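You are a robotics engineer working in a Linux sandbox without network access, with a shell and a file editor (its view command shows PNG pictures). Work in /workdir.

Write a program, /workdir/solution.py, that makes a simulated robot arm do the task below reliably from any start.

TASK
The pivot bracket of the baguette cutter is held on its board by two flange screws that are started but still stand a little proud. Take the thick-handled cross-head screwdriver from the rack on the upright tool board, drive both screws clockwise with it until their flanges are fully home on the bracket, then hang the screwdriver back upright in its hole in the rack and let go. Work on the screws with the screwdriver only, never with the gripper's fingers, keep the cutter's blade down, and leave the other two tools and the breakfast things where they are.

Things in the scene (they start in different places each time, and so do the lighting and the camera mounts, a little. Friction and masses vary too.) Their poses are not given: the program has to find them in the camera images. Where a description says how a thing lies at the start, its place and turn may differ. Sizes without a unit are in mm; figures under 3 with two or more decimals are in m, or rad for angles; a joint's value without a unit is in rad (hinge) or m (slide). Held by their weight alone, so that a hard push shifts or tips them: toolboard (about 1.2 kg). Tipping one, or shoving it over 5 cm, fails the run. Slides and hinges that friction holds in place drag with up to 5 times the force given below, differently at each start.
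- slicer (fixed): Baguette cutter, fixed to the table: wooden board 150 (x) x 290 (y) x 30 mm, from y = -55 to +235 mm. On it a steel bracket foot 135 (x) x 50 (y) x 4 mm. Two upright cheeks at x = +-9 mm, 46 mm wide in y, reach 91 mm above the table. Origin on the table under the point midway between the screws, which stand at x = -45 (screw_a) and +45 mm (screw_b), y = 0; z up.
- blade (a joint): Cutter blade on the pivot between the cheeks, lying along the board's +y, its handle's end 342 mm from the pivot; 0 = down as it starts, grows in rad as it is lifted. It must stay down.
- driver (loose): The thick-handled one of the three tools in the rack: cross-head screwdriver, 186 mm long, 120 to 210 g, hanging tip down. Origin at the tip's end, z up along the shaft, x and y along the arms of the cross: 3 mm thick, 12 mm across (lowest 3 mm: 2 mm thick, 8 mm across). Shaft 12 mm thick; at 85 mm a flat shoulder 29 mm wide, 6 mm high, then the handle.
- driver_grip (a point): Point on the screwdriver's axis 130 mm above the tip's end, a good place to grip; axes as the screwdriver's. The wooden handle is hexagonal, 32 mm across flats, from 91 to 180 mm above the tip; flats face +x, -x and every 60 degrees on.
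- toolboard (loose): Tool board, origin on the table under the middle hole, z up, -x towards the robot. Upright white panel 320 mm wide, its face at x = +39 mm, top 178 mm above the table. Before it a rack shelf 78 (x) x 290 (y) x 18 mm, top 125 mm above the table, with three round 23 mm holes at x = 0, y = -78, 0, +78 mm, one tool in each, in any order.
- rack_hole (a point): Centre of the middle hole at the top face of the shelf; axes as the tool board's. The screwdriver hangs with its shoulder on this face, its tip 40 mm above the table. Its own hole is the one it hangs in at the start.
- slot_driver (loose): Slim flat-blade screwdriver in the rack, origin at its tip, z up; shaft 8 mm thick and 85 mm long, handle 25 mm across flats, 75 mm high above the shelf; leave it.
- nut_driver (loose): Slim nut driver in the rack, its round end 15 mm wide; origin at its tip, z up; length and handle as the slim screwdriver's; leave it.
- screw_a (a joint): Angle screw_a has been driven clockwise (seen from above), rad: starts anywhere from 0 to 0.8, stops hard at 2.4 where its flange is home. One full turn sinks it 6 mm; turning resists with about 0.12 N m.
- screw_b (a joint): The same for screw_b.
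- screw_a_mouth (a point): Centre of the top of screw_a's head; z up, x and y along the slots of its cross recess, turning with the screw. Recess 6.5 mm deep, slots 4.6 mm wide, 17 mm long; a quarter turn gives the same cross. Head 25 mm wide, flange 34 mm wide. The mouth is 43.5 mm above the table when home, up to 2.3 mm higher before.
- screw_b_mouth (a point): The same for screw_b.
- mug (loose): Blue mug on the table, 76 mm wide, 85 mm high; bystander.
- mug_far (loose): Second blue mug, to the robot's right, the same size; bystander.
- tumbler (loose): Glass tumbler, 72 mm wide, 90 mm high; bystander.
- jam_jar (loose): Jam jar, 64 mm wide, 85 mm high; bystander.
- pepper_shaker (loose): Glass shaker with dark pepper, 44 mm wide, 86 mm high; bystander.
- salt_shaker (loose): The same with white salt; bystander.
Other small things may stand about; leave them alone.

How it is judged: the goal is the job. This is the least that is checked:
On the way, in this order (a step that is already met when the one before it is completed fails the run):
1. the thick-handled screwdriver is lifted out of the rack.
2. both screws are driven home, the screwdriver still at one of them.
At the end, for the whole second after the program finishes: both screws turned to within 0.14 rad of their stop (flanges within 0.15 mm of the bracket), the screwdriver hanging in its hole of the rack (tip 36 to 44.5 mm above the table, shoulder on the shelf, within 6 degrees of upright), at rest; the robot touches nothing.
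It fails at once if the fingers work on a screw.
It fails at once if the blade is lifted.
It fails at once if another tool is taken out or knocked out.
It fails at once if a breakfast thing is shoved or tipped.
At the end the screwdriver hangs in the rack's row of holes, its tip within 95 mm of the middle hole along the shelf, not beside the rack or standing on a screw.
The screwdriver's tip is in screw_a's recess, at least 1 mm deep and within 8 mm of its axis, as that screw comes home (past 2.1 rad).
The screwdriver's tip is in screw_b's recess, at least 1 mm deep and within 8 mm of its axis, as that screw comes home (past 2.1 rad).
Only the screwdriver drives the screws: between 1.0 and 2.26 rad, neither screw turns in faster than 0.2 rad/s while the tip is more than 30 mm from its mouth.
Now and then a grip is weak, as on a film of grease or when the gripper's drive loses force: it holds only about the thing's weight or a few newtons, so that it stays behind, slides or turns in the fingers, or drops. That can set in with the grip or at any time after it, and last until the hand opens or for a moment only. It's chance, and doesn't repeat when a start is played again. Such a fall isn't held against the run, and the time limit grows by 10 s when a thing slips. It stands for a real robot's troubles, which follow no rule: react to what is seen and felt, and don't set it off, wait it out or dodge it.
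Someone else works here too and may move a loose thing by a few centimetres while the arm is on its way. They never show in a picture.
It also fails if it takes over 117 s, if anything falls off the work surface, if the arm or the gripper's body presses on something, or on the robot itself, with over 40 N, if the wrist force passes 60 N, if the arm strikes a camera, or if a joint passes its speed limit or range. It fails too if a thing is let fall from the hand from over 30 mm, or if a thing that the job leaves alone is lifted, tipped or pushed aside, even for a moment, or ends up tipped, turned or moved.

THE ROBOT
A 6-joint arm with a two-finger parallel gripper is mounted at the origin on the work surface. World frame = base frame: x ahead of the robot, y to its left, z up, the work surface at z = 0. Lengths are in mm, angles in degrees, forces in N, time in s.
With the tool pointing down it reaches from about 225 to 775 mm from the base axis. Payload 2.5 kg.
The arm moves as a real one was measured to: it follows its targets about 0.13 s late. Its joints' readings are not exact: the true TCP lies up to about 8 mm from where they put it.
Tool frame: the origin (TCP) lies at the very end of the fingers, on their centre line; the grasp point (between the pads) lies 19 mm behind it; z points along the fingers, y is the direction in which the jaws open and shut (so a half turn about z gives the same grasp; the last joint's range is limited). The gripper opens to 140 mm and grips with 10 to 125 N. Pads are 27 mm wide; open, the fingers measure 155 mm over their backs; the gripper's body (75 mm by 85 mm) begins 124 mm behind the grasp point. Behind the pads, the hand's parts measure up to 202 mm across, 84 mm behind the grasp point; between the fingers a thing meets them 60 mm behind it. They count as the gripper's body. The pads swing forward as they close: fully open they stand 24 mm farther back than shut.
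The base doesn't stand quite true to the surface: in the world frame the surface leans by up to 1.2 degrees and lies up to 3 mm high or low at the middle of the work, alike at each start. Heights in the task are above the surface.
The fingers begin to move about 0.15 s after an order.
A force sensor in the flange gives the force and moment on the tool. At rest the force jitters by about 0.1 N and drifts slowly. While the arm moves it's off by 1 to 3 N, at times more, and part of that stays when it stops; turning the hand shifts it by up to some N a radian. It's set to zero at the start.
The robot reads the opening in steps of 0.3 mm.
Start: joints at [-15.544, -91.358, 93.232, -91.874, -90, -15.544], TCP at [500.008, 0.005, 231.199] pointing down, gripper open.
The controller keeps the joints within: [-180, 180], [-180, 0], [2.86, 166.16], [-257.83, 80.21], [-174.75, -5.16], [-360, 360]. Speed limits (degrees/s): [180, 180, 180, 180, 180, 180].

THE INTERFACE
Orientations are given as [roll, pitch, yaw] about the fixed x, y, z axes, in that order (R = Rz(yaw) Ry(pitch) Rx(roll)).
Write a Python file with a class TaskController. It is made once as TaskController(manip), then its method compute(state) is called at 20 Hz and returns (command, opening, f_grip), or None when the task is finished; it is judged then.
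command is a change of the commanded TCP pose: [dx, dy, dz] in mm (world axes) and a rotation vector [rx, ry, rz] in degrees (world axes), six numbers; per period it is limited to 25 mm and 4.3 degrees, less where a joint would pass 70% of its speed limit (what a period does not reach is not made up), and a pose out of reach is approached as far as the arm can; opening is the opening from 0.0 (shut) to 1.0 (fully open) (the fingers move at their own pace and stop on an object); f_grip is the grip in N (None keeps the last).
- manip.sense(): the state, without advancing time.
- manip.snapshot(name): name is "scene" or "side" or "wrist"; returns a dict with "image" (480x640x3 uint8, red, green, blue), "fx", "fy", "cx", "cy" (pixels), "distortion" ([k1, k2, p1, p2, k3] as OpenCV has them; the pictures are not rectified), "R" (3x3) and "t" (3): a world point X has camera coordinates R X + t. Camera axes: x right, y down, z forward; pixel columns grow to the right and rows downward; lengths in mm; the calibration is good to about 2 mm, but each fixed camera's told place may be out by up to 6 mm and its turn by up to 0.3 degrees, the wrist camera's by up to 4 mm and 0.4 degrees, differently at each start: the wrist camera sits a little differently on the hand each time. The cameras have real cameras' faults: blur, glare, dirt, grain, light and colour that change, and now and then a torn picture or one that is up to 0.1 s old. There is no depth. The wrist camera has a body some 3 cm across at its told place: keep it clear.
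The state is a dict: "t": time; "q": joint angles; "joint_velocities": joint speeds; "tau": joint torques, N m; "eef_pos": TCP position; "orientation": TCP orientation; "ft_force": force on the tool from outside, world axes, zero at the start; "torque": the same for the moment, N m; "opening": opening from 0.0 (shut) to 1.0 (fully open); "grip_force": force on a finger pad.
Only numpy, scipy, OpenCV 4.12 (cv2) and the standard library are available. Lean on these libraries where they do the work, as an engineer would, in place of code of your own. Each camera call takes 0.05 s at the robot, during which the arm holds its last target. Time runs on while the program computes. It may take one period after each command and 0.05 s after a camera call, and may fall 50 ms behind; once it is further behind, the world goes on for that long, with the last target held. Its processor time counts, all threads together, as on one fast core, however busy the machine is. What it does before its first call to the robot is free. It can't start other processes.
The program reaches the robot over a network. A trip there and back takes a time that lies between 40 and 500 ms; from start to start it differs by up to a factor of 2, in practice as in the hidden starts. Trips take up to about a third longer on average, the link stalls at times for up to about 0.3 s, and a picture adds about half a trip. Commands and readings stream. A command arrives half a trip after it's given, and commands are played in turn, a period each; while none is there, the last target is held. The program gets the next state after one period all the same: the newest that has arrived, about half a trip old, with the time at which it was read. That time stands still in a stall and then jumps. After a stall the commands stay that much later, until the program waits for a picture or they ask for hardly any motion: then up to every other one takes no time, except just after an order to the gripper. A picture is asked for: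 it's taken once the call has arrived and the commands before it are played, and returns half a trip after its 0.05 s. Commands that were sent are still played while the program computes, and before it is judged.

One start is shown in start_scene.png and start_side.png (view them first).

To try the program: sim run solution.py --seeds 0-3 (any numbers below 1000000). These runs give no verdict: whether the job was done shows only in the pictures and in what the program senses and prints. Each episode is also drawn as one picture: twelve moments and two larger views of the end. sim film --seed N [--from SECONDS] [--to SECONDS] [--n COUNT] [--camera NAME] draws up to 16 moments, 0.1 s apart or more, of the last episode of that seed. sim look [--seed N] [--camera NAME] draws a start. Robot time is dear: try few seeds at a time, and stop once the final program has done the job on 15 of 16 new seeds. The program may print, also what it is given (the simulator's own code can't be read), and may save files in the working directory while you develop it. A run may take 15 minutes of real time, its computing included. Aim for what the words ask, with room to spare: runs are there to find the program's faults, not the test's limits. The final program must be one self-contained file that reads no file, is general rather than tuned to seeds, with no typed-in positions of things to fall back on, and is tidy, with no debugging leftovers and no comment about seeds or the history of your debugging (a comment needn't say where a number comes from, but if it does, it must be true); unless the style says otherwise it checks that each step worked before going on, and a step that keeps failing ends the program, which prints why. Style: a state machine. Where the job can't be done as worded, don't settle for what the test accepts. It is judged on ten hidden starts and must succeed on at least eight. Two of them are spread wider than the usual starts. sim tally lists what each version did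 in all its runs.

View /workdir/start_scene.png

View /workdir/start_side.png

```bash
cd /workdir; ls -la; sim --help; sim run --help; sim look --help; sim film --help; nproc; python3 -V
```

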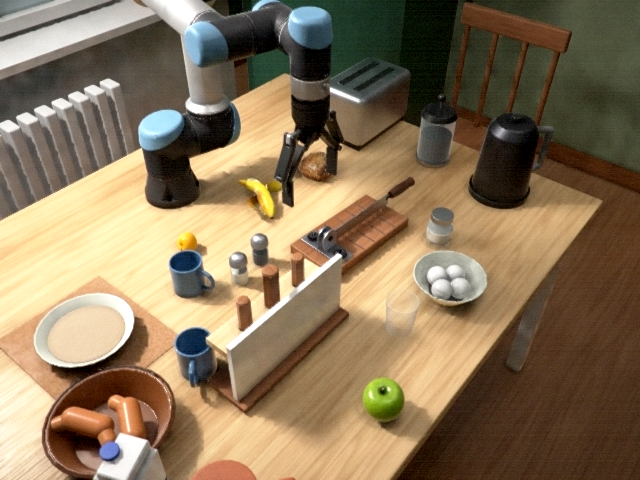

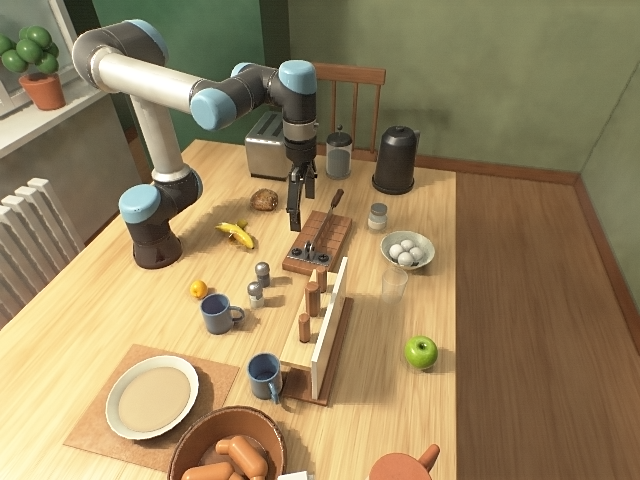

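```text
total 928
drwxr-xr-x  3 agent agent   4096 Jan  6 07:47 .
drwxr-xr-x 23 root  root    4096 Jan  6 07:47 ..
drwxr-xr-x  2 agent agent   4096 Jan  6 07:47 pics
-rw-r--r--  1 agent agent 509454 Jan  1  1970 start_scene.png
-rw-r--r--  1 agent agent 424382 Jan  1  1970 start_side.png
usage: sim [-h] {run,look,film,tally} ...

positional arguments:
  {run,look,film,tally}

options:
  -h, --help            show this help message and exit
usage: sim run [-h] [--seeds SEEDS] [--film] program

positional arguments:
  program

options:
  -h, --help     show this help message and exit
  --seeds SEEDS
  --film
usage: sim look [-h] [--seed SEED] [--camera CAMERA]

options:
  -h, --help       show this help message and exit
  --seed SEED
  --camera CAMERA
usage: sim film [-h] [--seed SEED] [--from START] [--to STOP] [--n N]
                [--camera CAMERA]

options:
  -h, --help       show this help message and exit
  --seed SEED
  --from START
  --to STOP
  --n N
  --camera CAMERA
4
Python 3.13.15
```

```bash
cd /workdir; for s in 0 1 2 3; do sim look --seed $s; done; sim look --seed 0 --camera wrist; ls pics; sim tally
```

```text
picture: /workdir/pics/look_1.png
picture: /workdir/pics/look_2.png
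picture: /workdir/pics/look_3.png
picture: /workdir/pics/look_4.png
picture: /workdir/pics/look_5.png
look_1.png
look_2.png
look_3.png
look_4.png
look_5.png
no runs yet
```

```bash
cd /workdir; python3 -c "
import cv2,numpy as np
im=[cv2.imread(f'pics/look_{i}.png') for i in range(1,6)]
print([i.shape for i in im])
cv2.imwrite('m.png',np.vstack([np.hstack(im[:2]),np.hstack(im[2:4])]))"
```

View /workdir/m.png

View /workdir/pics/look_5.png

```text
[(480, 640, 3), (480, 640, 3), (480, 640, 3), (480, 640, 3), (480, 640, 3)]
```

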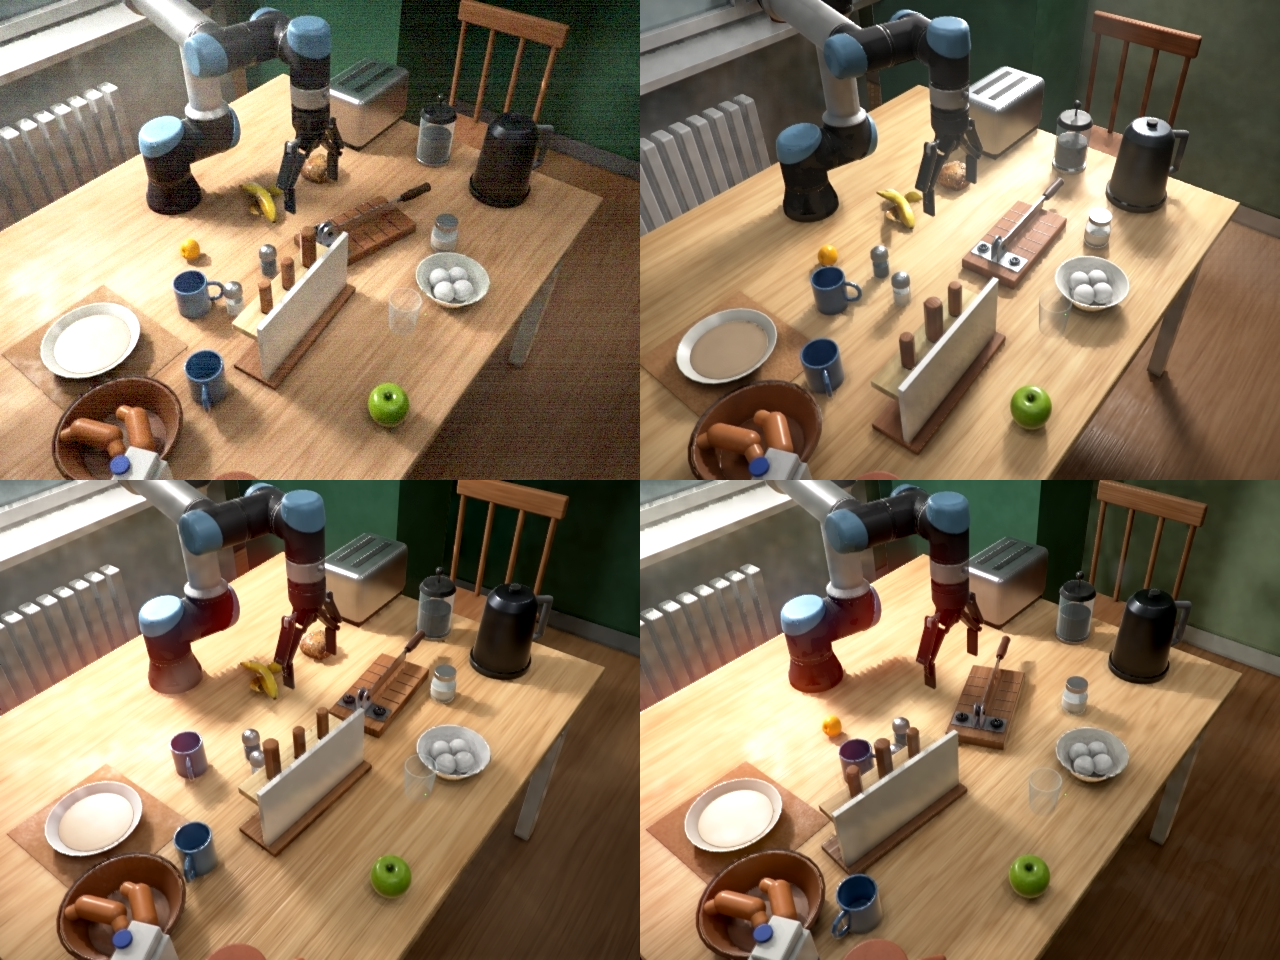

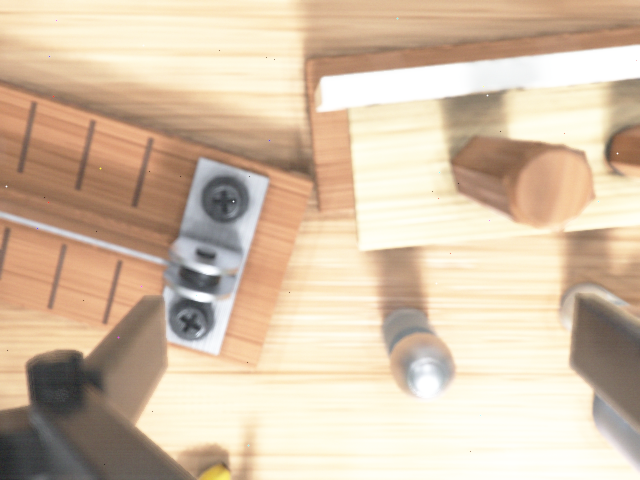

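```bash
cd /workdir; mkdir -p d; cat > probe1.py <<'E'
import numpy as np, pickle, time, os
from scipy.spatial.transform import Rotation as Ro
np.set_printoptions(precision=3,suppress=True,linewidth=160)
class TaskController:
    def __init__(s,m):
        s.m=m; s.g=s.run(); next(s.g); s.rec=[]
    def compute(s,st):
        try: return s.g.send(st)
        except StopIteration: return None
    def snap(s,n):
        d=s.m.snapshot(n); d['st']=s.m.sense(); d['name']=n; s.rec.append(d); return d
    def move(s,d,n,op=1.0):
        for i in range(n):
            s.st=yield (np.array(d,float)/n,op,None)
        for i in range(14):
            s.st=yield (np.zeros(6),op,None)
    def run(s):
        s.st=yield
        print(s.st)
        for n in ['scene','side','wrist']:
            d=s.snap(n); print(n,{k:v for k,v in d.items() if k not in('image','st')},d['st']['t'])
        R=Ro.from_euler('xyz',s.st['orientation'],degrees=True).as_matrix()
        print('cam in tool',R.T@(-d['R'].T@d['t']-s.st['eef_pos']),R.T@d['R'].T)
        yield from s.move([0,0,120,0,0,0],12); s.snap('wrist')
        yield from s.move([0,-200,0,0,0,0],16); s.snap('wrist');s.snap('side');s.snap('scene')
        yield from s.move([0,0,-80,0,0,0],10); s.snap('wrist')
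        yield from s.move([-80,0,0,0,0,0],10); s.snap('wrist')
        print(s.st)
        pickle.dump(s.rec,open('d/p1_%d.pkl'%len(os.listdir('d')),'wb'))
E
sim run probe1.py --seeds 0-1; ls d
```

```text
seed 0: ran (10.11 s)
  peaks (forces smoothed over 0.04 s; joint_speed as a share of its limit): {'wrist_N': 2.25, 'joint_speed': 0.2}
  printed:
    {'t': 0.0, 'q': array([-15.545, -91.358,  93.232, -91.874, -90.   , -15.545]), 'joint_velocities': array([ 0.11 , -0.059, -0.188, -0.084, -0.178, -0.022]), 'tau': array([ -0.373, -22.346, -23.706,  -2.686,  -0.021,   0.016]), 'eef_pos': array([500.008,   0.001, 231.199]), 'orientation': array([180.,  -0.,  -0.]), 'ft_force': array([0., 0., 0.]), 'torque': array([-0.   , -0.001,  0.   ]), 'grip_force': 0.0, 'opening': 1.0004142857142855}
    scene {'fx': 601.4, 'fy': 601.4, 'cx': 327.4, 'cy': 242.9, 'distortion': array([0.032, 0.   , 0.   , 0.   , 0.   ]), 'R': array([[ 0.789,  0.614,  0.004],
           [ 0.411, -0.524, -0.746],
           [-0.456,  0.59 , -0.666]]), 't': array([-431.347, -115.098, 1704.865]), 'name': 'scene'} 0.2667
    side {'fx': 399.5, 'fy': 399.5, 'cx': 321.1, 'cy': 248.5, 'distortion': array([0.034, 0.   , 0.   , 0.   , 0.   ]), 'R': array([[ 0.961,  0.276,  0.004],
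           [ 0.182, -0.624, -0.76 ],
           [-0.207,  0.731, -0.65 ]]), 't': array([-521.317,    1.192, 1314.807]), 'name': 'side'} 0.6833
    wrist {'fx': 604.8, 'fy': 604.8, 'cx': 310.6, 'cy': 247.8, 'distortion': array([0.018, 0.   , 0.   , 0.   , 0.   ]), 'R': array([[ 0.001, -1.   , -0.   ],
           [-0.978, -0.001,  0.21 ],
           [-0.21 , -0.   , -0.978]]), 't': array([ 18.027, 461.84 , 564.662]), 'name': 'wrist'} 1.0917
    cam in tool [  70.275  -18.417 -223.665] [[ 0.001 -0.978 -0.21 ]
     [ 1.     0.001  0.   ]
     [ 0.    -0.21   0.978]]
    {'t': 8.2583, 'q': array([-42.202, -96.132,  91.815, -85.685, -90.   , -42.201]), 'joint_velocities': array([ 0.057, -0.186,  0.146, -0.203, -0.252, -0.024]), 'tau': array([ -0.323, -18.356, -23.652,  -2.681,   0.044,   0.042]), 'eef_pos': array([ 420.029, -200.003,  271.214]), 'orientation': array([179.998,  -0.002,  -0.001]), 'ft_force': array([0.541, 0.216, 0.119]), 'torque': array([ 0.003,  0.001, -0.004]), 'grip_force': 0.0, 'opening': 1.0004142857142855}
seed 1: ran (9.31 s)
  peaks (forces smoothed over 0.04 s; joint_speed as a share of its limit): {'wrist_N': 2.24, 'joint_speed': 0.2}
  printed:
    {'t': 0.0, 'q': array([-15.544, -91.358,  93.232, -91.874, -90.   , -15.544]), 'joint_velocities': array([-0.038,  0.045, -0.157, -0.004,  0.233,  0.164]), 'tau': array([ -0.364, -22.398, -23.686,  -2.68 ,   0.023,   0.037]), 'eef_pos': array([500.008,   0.007, 231.199]), 'orientation': array([180.,  -0.,  -0.]), 'ft_force': array([0., 0., 0.]), 'torque': array([0.008, 0.005, 0.003]), 'grip_force': 0.0, 'opening': 1.0004142857142855}
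    scene {'fx': 601.4, 'fy': 601.4, 'cx': 327.4, 'cy': 242.9, 'distortion': array([0.032, 0.   , 0.   , 0.   , 0.   ]), 'R': array([[ 0.796,  0.606,  0.01 ],
           [ 0.396, -0.508, -0.765],
           [-0.458,  0.613, -0.644]]), 't': array([-440.411, -106.064, 1691.381]), 'name': 'scene'} 0.2083
    side {'fx': 399.5, 'fy': 399.5, 'cx': 321.1, 'cy': 248.5, 'distortion': array([0.034, 0.   , 0.   , 0.   , 0.   ]), 'R': array([[ 0.967,  0.253, -0.025],
           [ 0.149, -0.642, -0.752],
           [-0.206,  0.723, -0.659]]), 't': array([-522.577,   24.734, 1314.768]), 'name': 'side'} 0.5
    wrist {'fx': 604.8, 'fy': 604.8, 'cx': 310.6, 'cy': 247.8, 'distortion': array([0.018, 0.   , 0.   , 0.   , 0.   ]), 'R': array([[ 0.001, -1.   , -0.   ],
           [-0.978, -0.001,  0.21 ],
           [-0.21 , -0.   , -0.978]]), 't': array([ 18.028, 461.84 , 564.66 ]), 'name': 'wrist'} 0.7833
    cam in tool [  70.276  -18.412 -223.663] [[ 0.001 -0.978 -0.21 ]
     [ 1.     0.001  0.   ]
     [ 0.    -0.21   0.978]]
    {'t': 7.6083, 'q': array([-42.203, -96.134,  91.818, -85.684, -90.   , -42.202]), 'joint_velocities': array([ 0.036, -0.025, -0.029,  0.18 , -0.176, -0.07 ]), 'tau': array([ -0.329, -18.462, -23.628,  -2.667,  -0.071,   0.018]), 'eef_pos': array([ 420.011, -199.993,  271.2  ]), 'orientation': array([180.   ,  -0.   ,  -0.001]), 'ft_force': array([0.107, 0.215, 0.226]), 'torque': array([-0.009,  0.006,  0.009]), 'grip_force': 0.0, 'opening': 1.0004142857142855}
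seed 0 drawn, picture: /workdir/pics/film_2_0.png
seed 1 drawn, picture: /workdir/pics/film_2_1.png
2 run
p1_0.pkl
p1_1.pkl
```

```bash
cd /workdir; python3 -c "
import cv2,numpy as np,pickle
rows=[]
for k in (0,1):
  r=pickle.load(open(f'd/p1_{k}.pkl','rb'))
  w=[d['image'][...,::-1] for d in r if d['name']=='wrist']+[r[5]['image'][...,::-1]]
  cv2.imwrite(f'm{k}.png',np.vstack([np.hstack(w[:3]),np.hstack(w[3:])]))"
```

View /workdir/m0.png

View /workdir/m1.png

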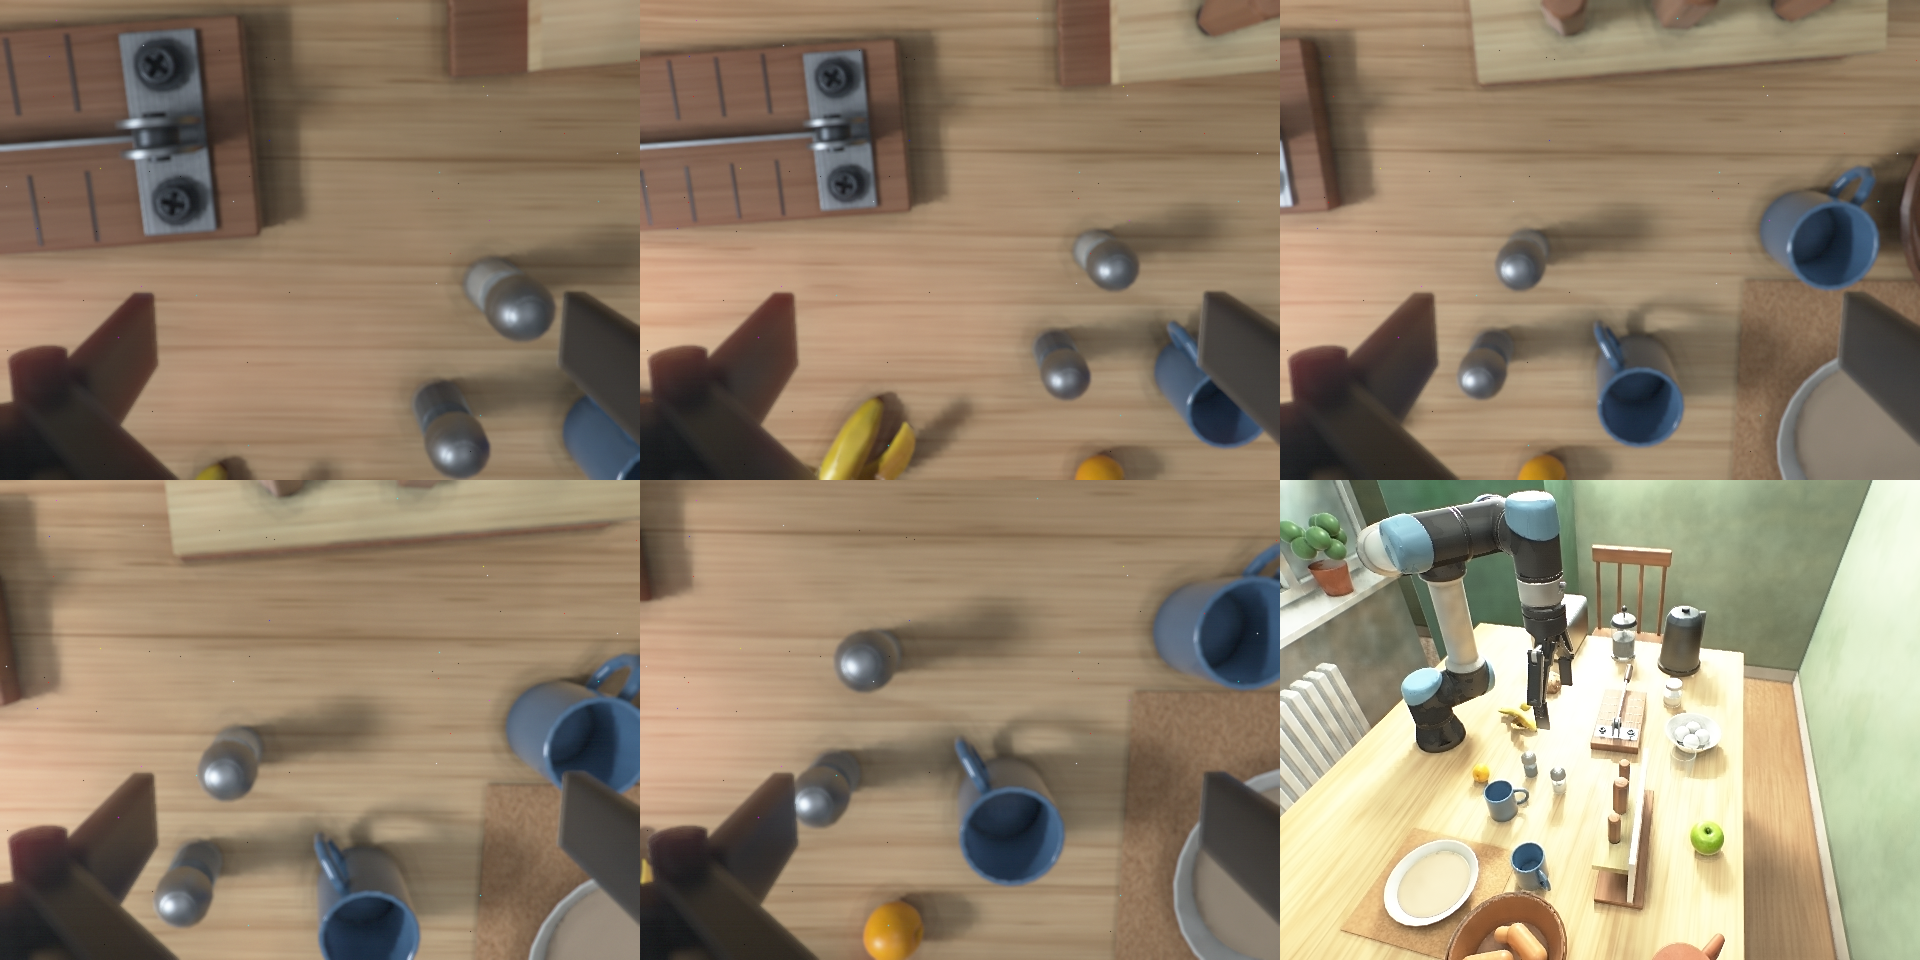

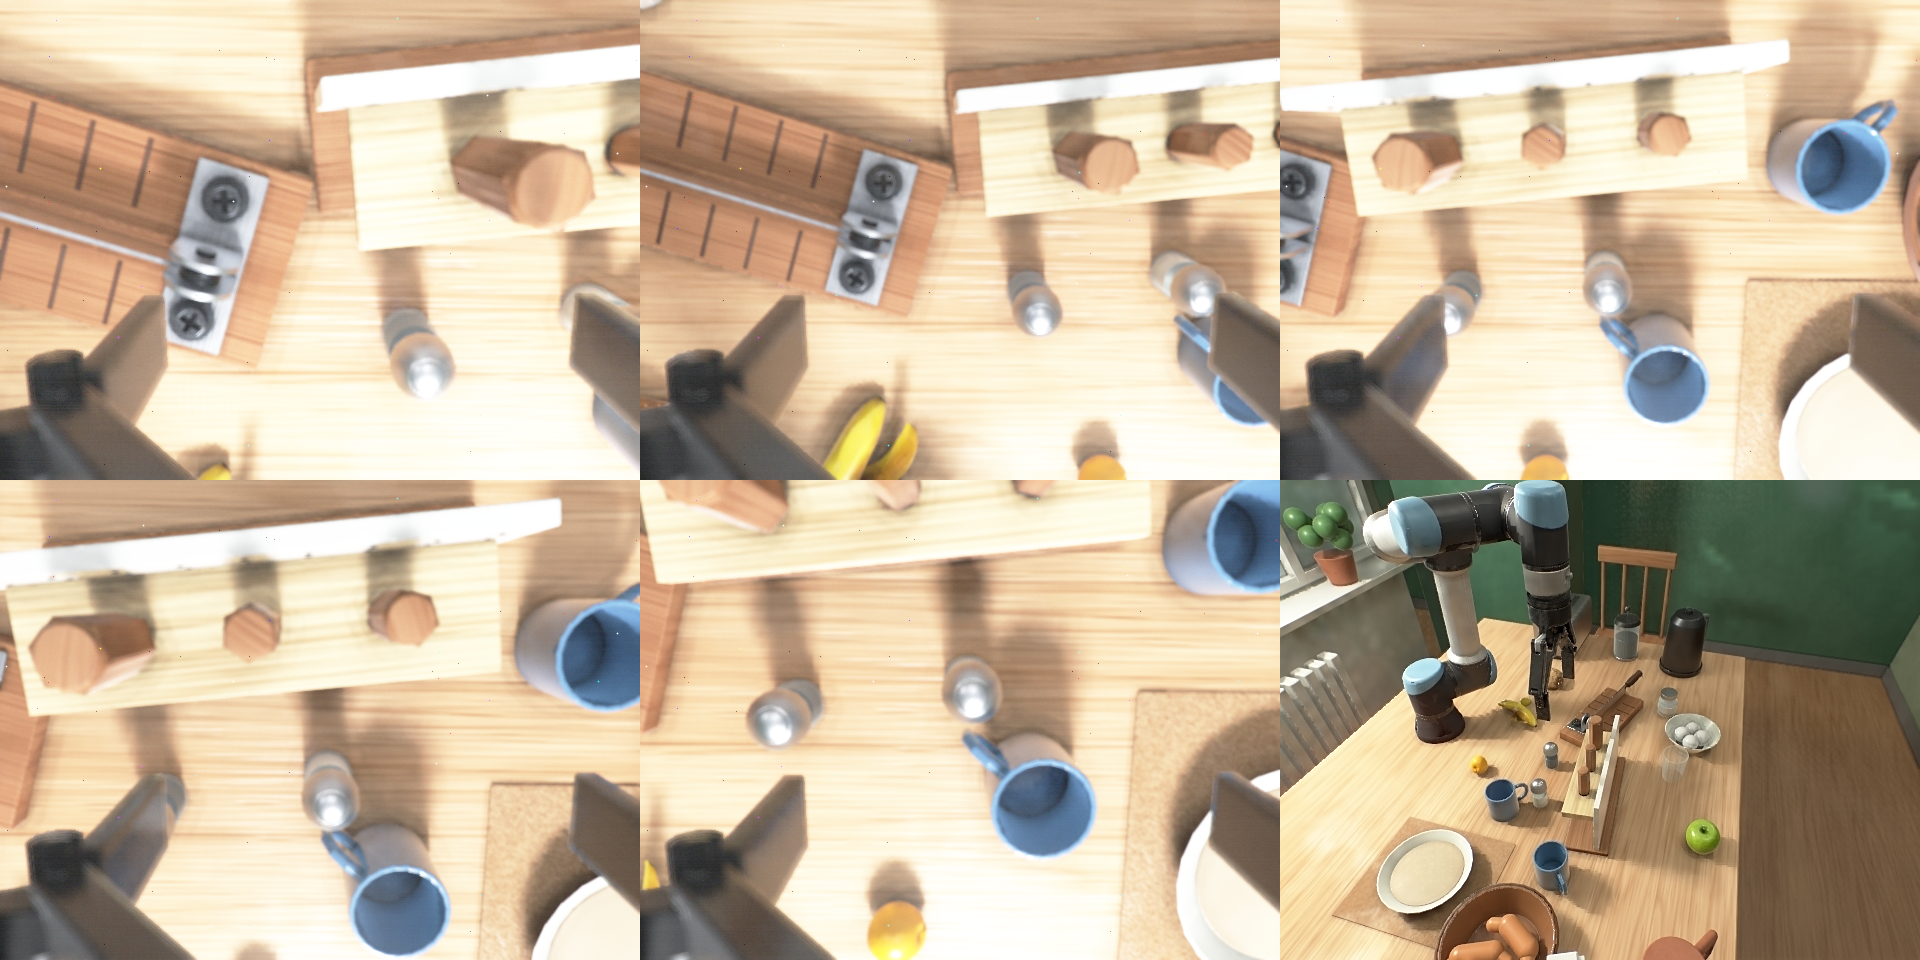

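```bash
cd /workdir; cat > probe2.py <<'E'
import numpy as np, pickle, time, os
from scipy.spatial.transform import Rotation as Ro
np.set_printoptions(precision=3,suppress=True,linewidth=160)
class TaskController:
    def __init__(s,m):
        s.m=m; s.g=s.run(); next(s.g); s.rec=[]; s.log=[]
    def compute(s,st):
        s.log.append(st)
        try: return s.g.send(st)
        except StopIteration: return None
    def snap(s,n):
        d=s.m.snapshot(n); d['st']=s.m.sense(); d['name']=n; s.rec.append(d); return d
    def move(s,d,n,op=1.0):
        u=np.linspace(0,1,n+1); u=u*u*(3-2*u)
        for i in range(n):
            s.st=yield (np.array(d,float)*(u[i+1]-u[i]),op,None)
        for i in range(8):
            s.st=yield (np.zeros(6),op,None)
    def run(s):
        s.st=yield
        yield from s.move([70,50,190,0,0,0],20); s.snap('wrist')
        yield from s.move([0,-280,0,0,0,0],24); s.snap('wrist')
        f='d/p2_%08d.pkl'%np.random.default_rng(int(s.rec[0]['image'].sum())).integers(1e8); print(f)
        pickle.dump(s.rec,open(f,'wb'))
E
sim run probe2.py --seeds 2-9 | grep -v drawn; python3 -c "
import cv2,numpy as np,pickle,glob
rows=[]
for f in sorted(glob.glob('d/p2*')):
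  r=pickle.load(open(f,'rb'))
  rows.append(np.hstack([cv2.resize(d['image'][...,::-1],(480,360)) for d in r]))
cv2.imwrite('m.png',np.hstack([np.vstack(rows[:4]),np.vstack(rows[4:])]))"
```

View /workdir/m.png

```text
seed 2: ran (4.89 s)
  peaks (forces smoothed over 0.04 s; joint_speed as a share of its limit): {'wrist_N': 1.31, 'joint_speed': 0.4}
  printed:
    d/p2_30283227.pkl
seed 3: ran (5.31 s)
  peaks (forces smoothed over 0.04 s; joint_speed as a share of its limit): {'wrist_N': 1.76, 'joint_speed': 0.39}
  printed:
    d/p2_98130549.pkl
seed 4: ran (5.02 s)
  peaks (forces smoothed over 0.04 s; joint_speed as a share of its limit): {'wrist_N': 1.32, 'joint_speed': 0.4}
  printed:
    d/p2_93558513.pkl
seed 5: ran (5.23 s)
  peaks (forces smoothed over 0.04 s; joint_speed as a share of its limit): {'wrist_N': 2.02, 'joint_speed': 0.4}
  printed:
    d/p2_88876026.pkl
seed 6: ran (4.93 s)
  peaks (forces smoothed over 0.04 s; joint_speed as a share of its limit): {'wrist_N': 1.36, 'joint_speed': 0.4}
  printed:
    d/p2_90440507.pkl
seed 7: ran (5.31 s)
  peaks (forces smoothed over 0.04 s; joint_speed as a share of its limit): {'wrist_N': 2.56, 'joint_speed': 0.38}
  printed:
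    d/p2_05567027.pkl
seed 8: ran (5.02 s)
  peaks (forces smoothed over 0.04 s; joint_speed as a share of its limit): {'wrist_N': 2.91, 'joint_speed': 0.4}
  printed:
    d/p2_27826807.pkl
seed 9: ran (5.13 s)
  peaks (forces smoothed over 0.04 s; joint_speed as a share of its limit): {'wrist_N': 1.3, 'joint_speed': 0.4}
  printed:
    d/p2_98633444.pkl
8 run
```

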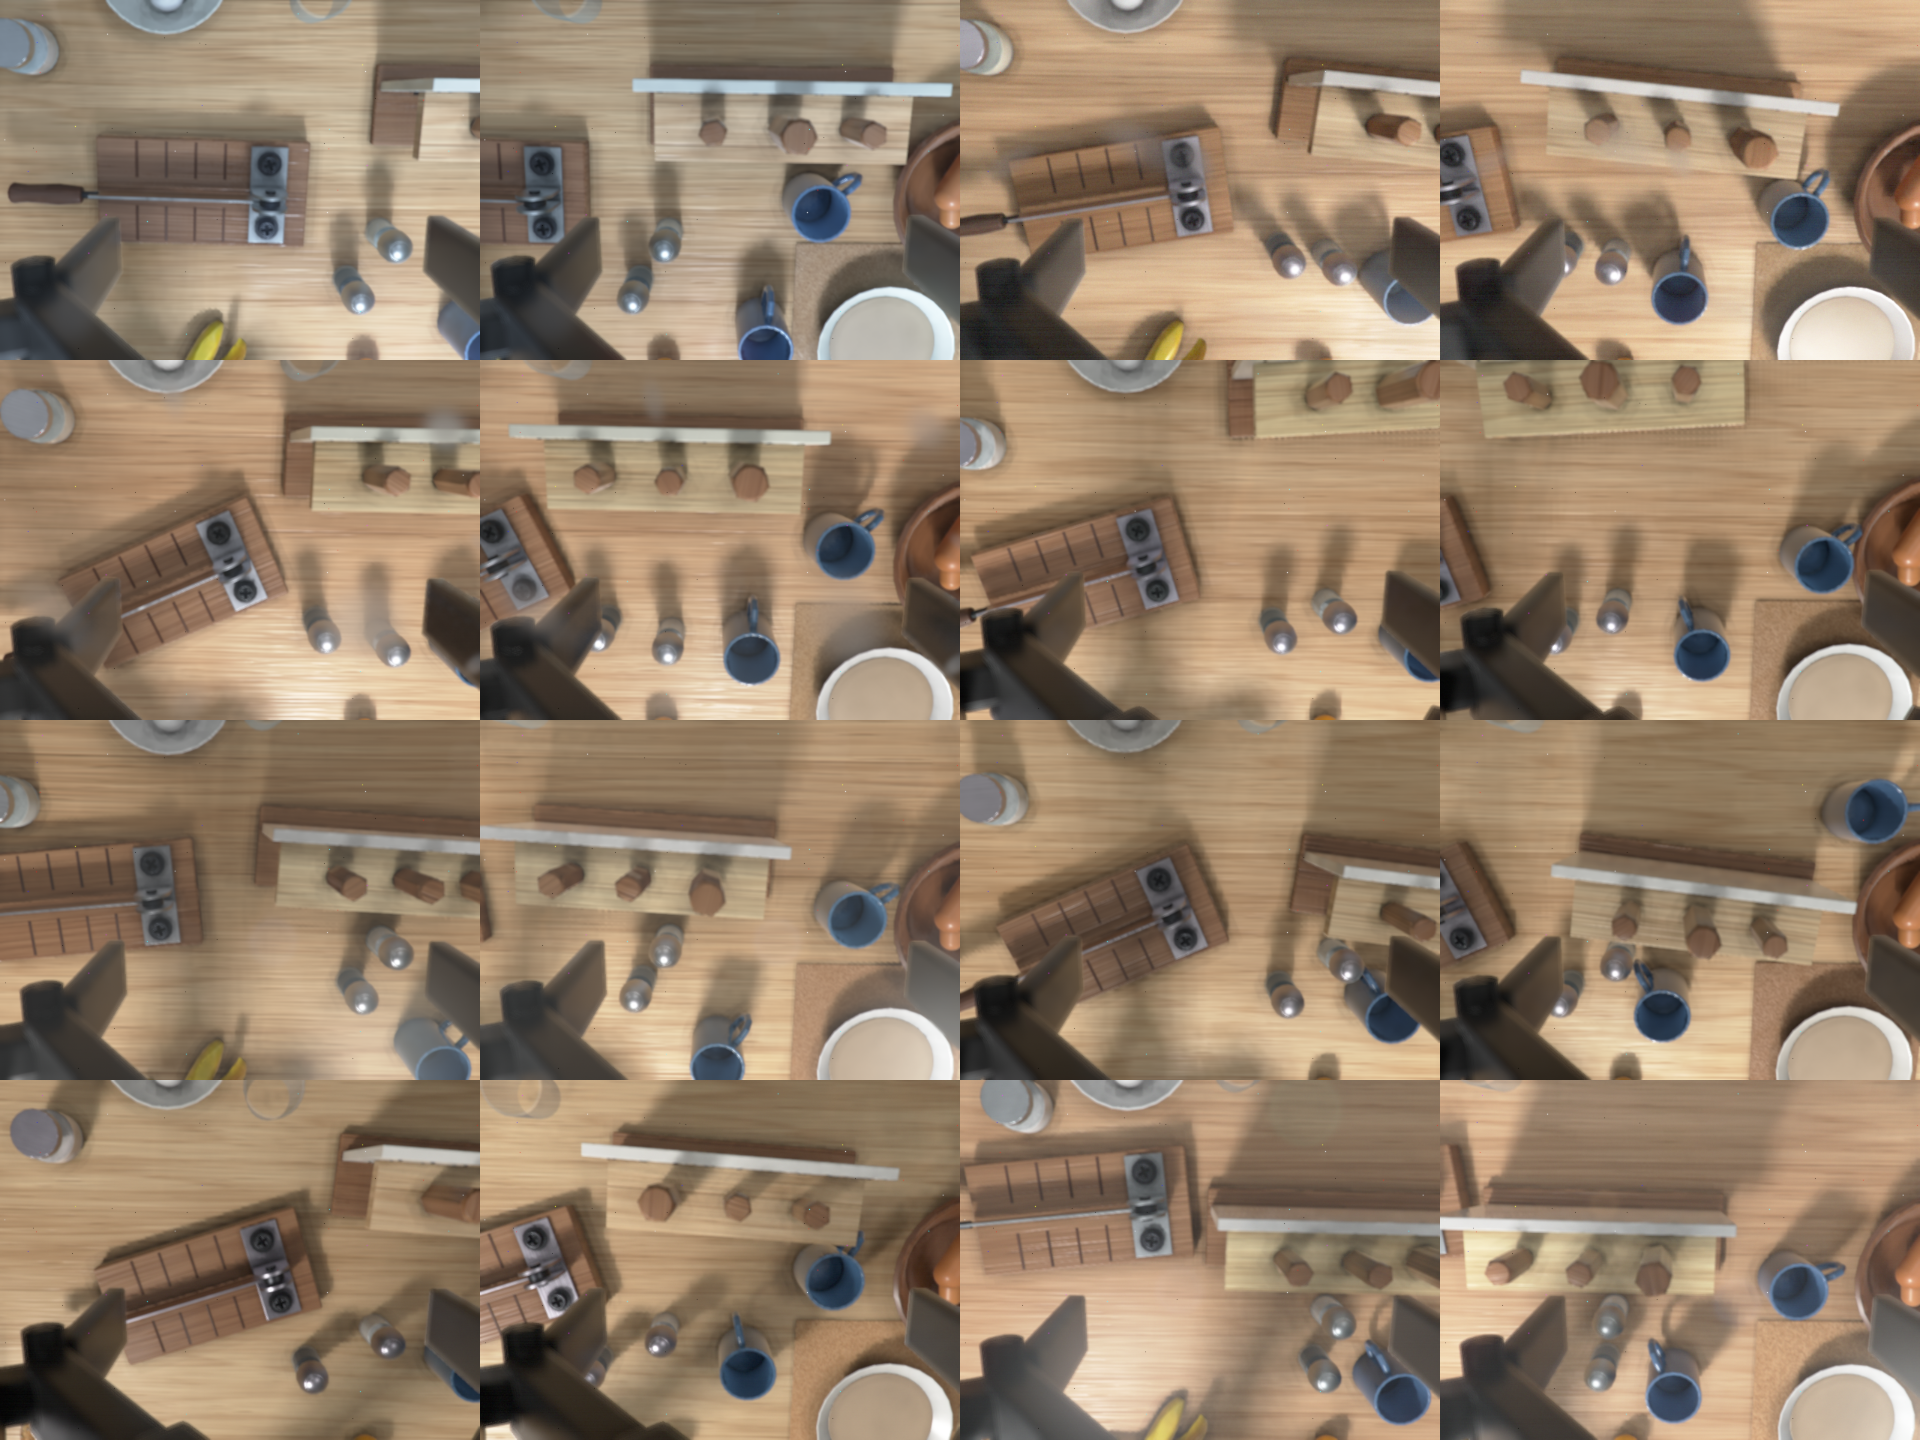

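```bash
cd /workdir; cat > vis.py <<'E'
import cv2
import numpy as np
from scipy.optimize import least_squares
from scipy.spatial.transform import Rotation

cv2.setNumThreads(1)
SCREW_X=45.; MOUTH_Z=45.; FOOT_Z=34.; SHELF_Z=125.; PANEL_Z=178.; PANEL_X=(39.,51.); HOLES_Y=(-78.,0.,78.)

def turn2(deg):
    c, s = np.cos(np.radians(deg)), np.sin(np.radians(deg))
    return np.array([[c, -s], [s, c]])

def ring(radius, n=24):
    a = np.arange(n) * 2 * np.pi / n
    return radius * np.c_[np.cos(a), np.sin(a)]

def lattice(xs, ys):
    return np.array([(x, y) for x in xs for y in ys], float)

class View:
    def __init__(self, shot):
        self.K = np.array([[shot["fx"], 0, shot["cx"]], [0, shot["fy"], shot["cy"]], [0, 0, 1]])
        self.dist = np.asarray(shot["distortion"], float)
        self.R = np.asarray(shot["R"], float)
        self.eye = -self.R.T @ np.asarray(shot["t"], float)
        self.log = np.log(cv2.medianBlur(shot["image"], 3).astype(np.float32) + 8)

    def project(self, points):
        cam = (np.asarray(points, float) - self.eye) @ self.R.T
        uv = cam[..., :2] / cam[..., 2:]
        r2 = (uv ** 2).sum(-1, keepdims=True)
        uv = uv * (1 + r2 * (self.dist[0] + r2 * self.dist[1]))
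        return uv * self.K.diagonal()[:2] + self.K[:2, 2]

    def on_plane(self, pixel, z):
        uv = cv2.undistortPoints(np.array([[pixel]], float), self.K, self.dist).ravel()
        ray = self.R.T @ np.append(uv, 1)
        return self.eye + ray * (z - self.eye[2]) / ray[2]

    def sample(self, xy, z):
        px = self.project(np.concatenate([xy, np.full(xy.shape[:-1] + (1,), z)], -1)).astype(np.float32)
        return cv2.remap(self.log, px, None, cv2.INTER_LINEAR, borderMode=cv2.BORDER_CONSTANT, borderValue=(np.nan,) * 3)

BRIGHT=np.array([1,1,1],np.float32)/3; WARM=np.array([1,0,-1],np.float32); RED=np.array([1,-1,0],np.float32)

def match(view, cues, centre, reach, yaws, step):
    """cues: (colour weights, points, height, points, height, full contrast)"""
    pad = int(np.ceil(max(np.linalg.norm(c[i], axis=1).max() for c in cues for i in (1, 3)) / step))
    n = 2 * int(reach / step) + 1
    axis = (np.arange(n + 2 * pad) - n // 2 - pad) * step
    grid = np.stack(np.meshgrid(centre[0] + axis, centre[1] + axis, indexing="ij"), -1)
    planes = {z: view.sample(grid, z) for z in {c[i] for c in cues for i in (2, 4)}}
    maps = [(planes[c[2]] @ c[0], planes[c[4]] @ c[0]) for c in cues]
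    def mean(image, points, yaw):
        cells = np.rint(points @ turn2(yaw).T / step).astype(int) + pad
        return sum(image[i:i + n, j:j + n] for i, j in cells) / len(cells)
    best = (-np.inf, None, None)
    for yaw in yaws:
        score = 0
        for c, (a, b) in zip(cues, maps):
            score = score + np.nan_to_num(np.tanh((mean(a, c[1], yaw) - mean(b, c[3], yaw)) / c[5]))
        i, j = np.unravel_index(np.argmax(score), score.shape)
        if score[i, j] > best[0]:
            best = (score[i, j], grid[i + pad, j + pad], yaw)
    return best[0] / len(cues), best[1], best[2]

def cutter_cues():
    cues = []
    for x in (-SCREW_X, SCREW_X):
        foot = lattice([x - 16, x + 16], [-19, 19])
        cues.append((BRIGHT, np.vstack([foot, lattice([x], [-21, 21])]), FOOT_Z, ring(11, 8) + (x, 0), 42., 0.6))
        for y in (-1, 1):
            cues.append((WARM, lattice([x - 15, x, x + 15], [33 * y]), 30., lattice([x - 15, x, x + 15], [19 * y]), FOOT_Z, 0.4))
    cues.append((RED, lattice([-60, 60], [80, 140]), 30., lattice([-90, 90], [80, 140]), 0., 0.15))
    return cues

def board_cues():
    cues = []
    mid = np.mean(PANEL_X)
    for ys in (np.linspace(-154, -60, 4), np.linspace(-40, 40, 3), np.linspace(60, 154, 4)):
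        cues.append((WARM, lattice([mid - 14, mid + 14], ys), PANEL_Z, lattice([mid - 2, mid + 2], ys), PANEL_Z, 0.35))
    for y in HOLES_Y:
        cues.append((RED - 0.2 * BRIGHT, ring(9, 6) + (0, y), 197., lattice([-28], [y - 30, y + 30]), SHELF_Z, 0.2))
    for y in (-1,1):
        cues.append((WARM, lattice([mid], [167 * y]), PANEL_Z, lattice([mid], [153 * y]), PANEL_Z, 0.5))
    return cues
E
cat > t1.py <<'E'
from vis import *
import pickle,glob,time
rows=[]
for f in sorted(glob.glob('d/p2*')):
  r=pickle.load(open(f,'rb')); ims=[]
  for d in r:
    v=View(d); t=time.time()
    c=v.on_plane((320,200),40)[:2]
    a=match(v,cutter_cues(),c,280,np.arange(-60,61,6),3); t1=time.time()
    b=match(v,board_cues(),c,240,np.arange(-45,46,2.5),4); print(f,a,b,round(t1-t,2),round(time.time()-t1,2))
    im=d['image'][...,::-1].copy()
    for x in(-45,45): cv2.circle(im,tuple(v.project([*(a[1]+turn2(a[2])@[x,0]),44]).astype(int)),5,(0,255,0),2)
    for y in HOLES_Y: cv2.circle(im,tuple(v.project([*(b[1]+turn2(b[2])@[0,y]),200]).astype(int)),5,(255,0,0),2)
    for y in (-160,160): cv2.circle(im,tuple(v.project([*(b[1]+turn2(b[2])@[45,y]),178]).astype(int)),3,(255,0,0),2)
    ims.append(cv2.resize(im,(480,360)))
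  rows.append(np.hstack(ims))
cv2.imwrite('m.png',np.hstack([np.vstack(rows[:4]),np.vstack(rows[4:])]))
E
python3 t1.py
```

View /workdir/m.png

```text
d/p2_05567027.pkl (np.float32(0.748191), array([493.33283039,  19.90320014]), np.int64(0)) (np.float32(0.38684332), array([459.33283039, 138.90320014]), np.float64(25.0)) 0.06 0.04
d/p2_05567027.pkl (np.float32(0.71304095), array([496.29410013,  21.94321527]), np.int64(0)) (np.float32(0.7056913), array([ 595.29410013, -289.05678473]), np.float64(0.0)) 0.06 0.04
d/p2_27826807.pkl (np.float32(0.8086125), array([490.32379255,  70.90931382]), np.int64(24)) (np.float32(0.4308415), array([611.32379255, -73.09068618]), np.float64(0.0)) 0.06 0.04
d/p2_27826807.pkl (np.float32(0.40319672), array([ 505.27401507, -406.75090077]), np.int64(-12)) (np.float32(0.7445256), array([ 607.27401507, -168.75090077]), np.float64(-2.5)) 0.06 0.04
d/p2_30283227.pkl (np.float32(0.7484618), array([526.3391294 , 172.89089372]), np.int64(6)) (np.float32(0.47393516), array([ 559.3391294 , -129.10910628]), np.float64(-2.5)) 0.06 0.05
d/p2_30283227.pkl (np.float32(0.36939338), array([ 508.30292352, -431.07798427]), np.int64(-60)) (np.float32(0.626981), array([ 563.30292352, -129.07798427]), np.float64(-5.0)) 0.07 0.04
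d/p2_88876026.pkl (np.float32(0.8255752), array([505.41725084,  13.78597948]), np.int64(18)) (np.float32(0.3733467), array([443.41725084, 134.78597948]), np.float64(25.0)) 0.06 0.04
d/p2_88876026.pkl (np.float32(0.72684425), array([508.29959019,  15.93412477]), np.int64(18)) (np.float32(0.74366295), array([ 603.29959019, -233.06587523]), np.float64(-5.0)) 0.06 0.04
d/p2_90440507.pkl (np.float32(0.72921115), array([511.32608113,  76.9049613 ]), np.int64(12)) (np.float32(0.39133254), array([459.32608113, 158.9049613 ]), np.float64(37.5)) 0.06 0.04
d/p2_90440507.pkl (np.float32(0.5132052), array([418.300381  ,  57.91925803]), np.int64(12)) (np.float32(0.717298), array([ 591.300381  , -217.08074197]), np.float64(-5.0)) 0.06 0.04
d/p2_93558513.pkl (np.float32(0.7727518), array([490.31570516, 130.90686619]), np.int64(18)) (np.float32(0.3431174), array([443.31570516, -13.09313381]), np.float64(-25.0)) 0.05 0.04
d/p2_93558513.pkl (np.float32(0.47803718), array([ 478.29769236, -449.07574249]), np.int64(54)) (np.float32(0.43197253), array([ 479.29769236, -361.07574249]), np.float64(40.0)) 0.06 0.04
d/p2_98130549.pkl (np.float32(0.7550872), array([505.35786217,  97.89826608]), np.int64(24)) (np.float32(0.33652017), array([535.35786217,  38.89826608]), np.float64(0.0)) 0.06 0.04
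d/p2_98130549.pkl (np.float32(0.455588), array([ 397.30038112, -155.07692943]), np.int64(30)) (np.float32(0.724675), array([ 511.30038112, -241.07692943]), np.float64(-7.5)) 0.06 0.04
d/p2_98633444.pkl (np.float32(0.7311268), array([592.32077931, 127.90769893]), np.int64(6)) (np.float32(0.45270494), array([539.32077931, -25.09230107]), np.float64(-2.5)) 0.06 0.04
d/p2_98633444.pkl (np.float32(0.44414353), array([ 337.30101912, -212.08109803]), np.int64(6)) (np.float32(0.52155995), array([ 539.30101912, -117.08109803]), np.float64(-2.5)) 0.05 0.04
```

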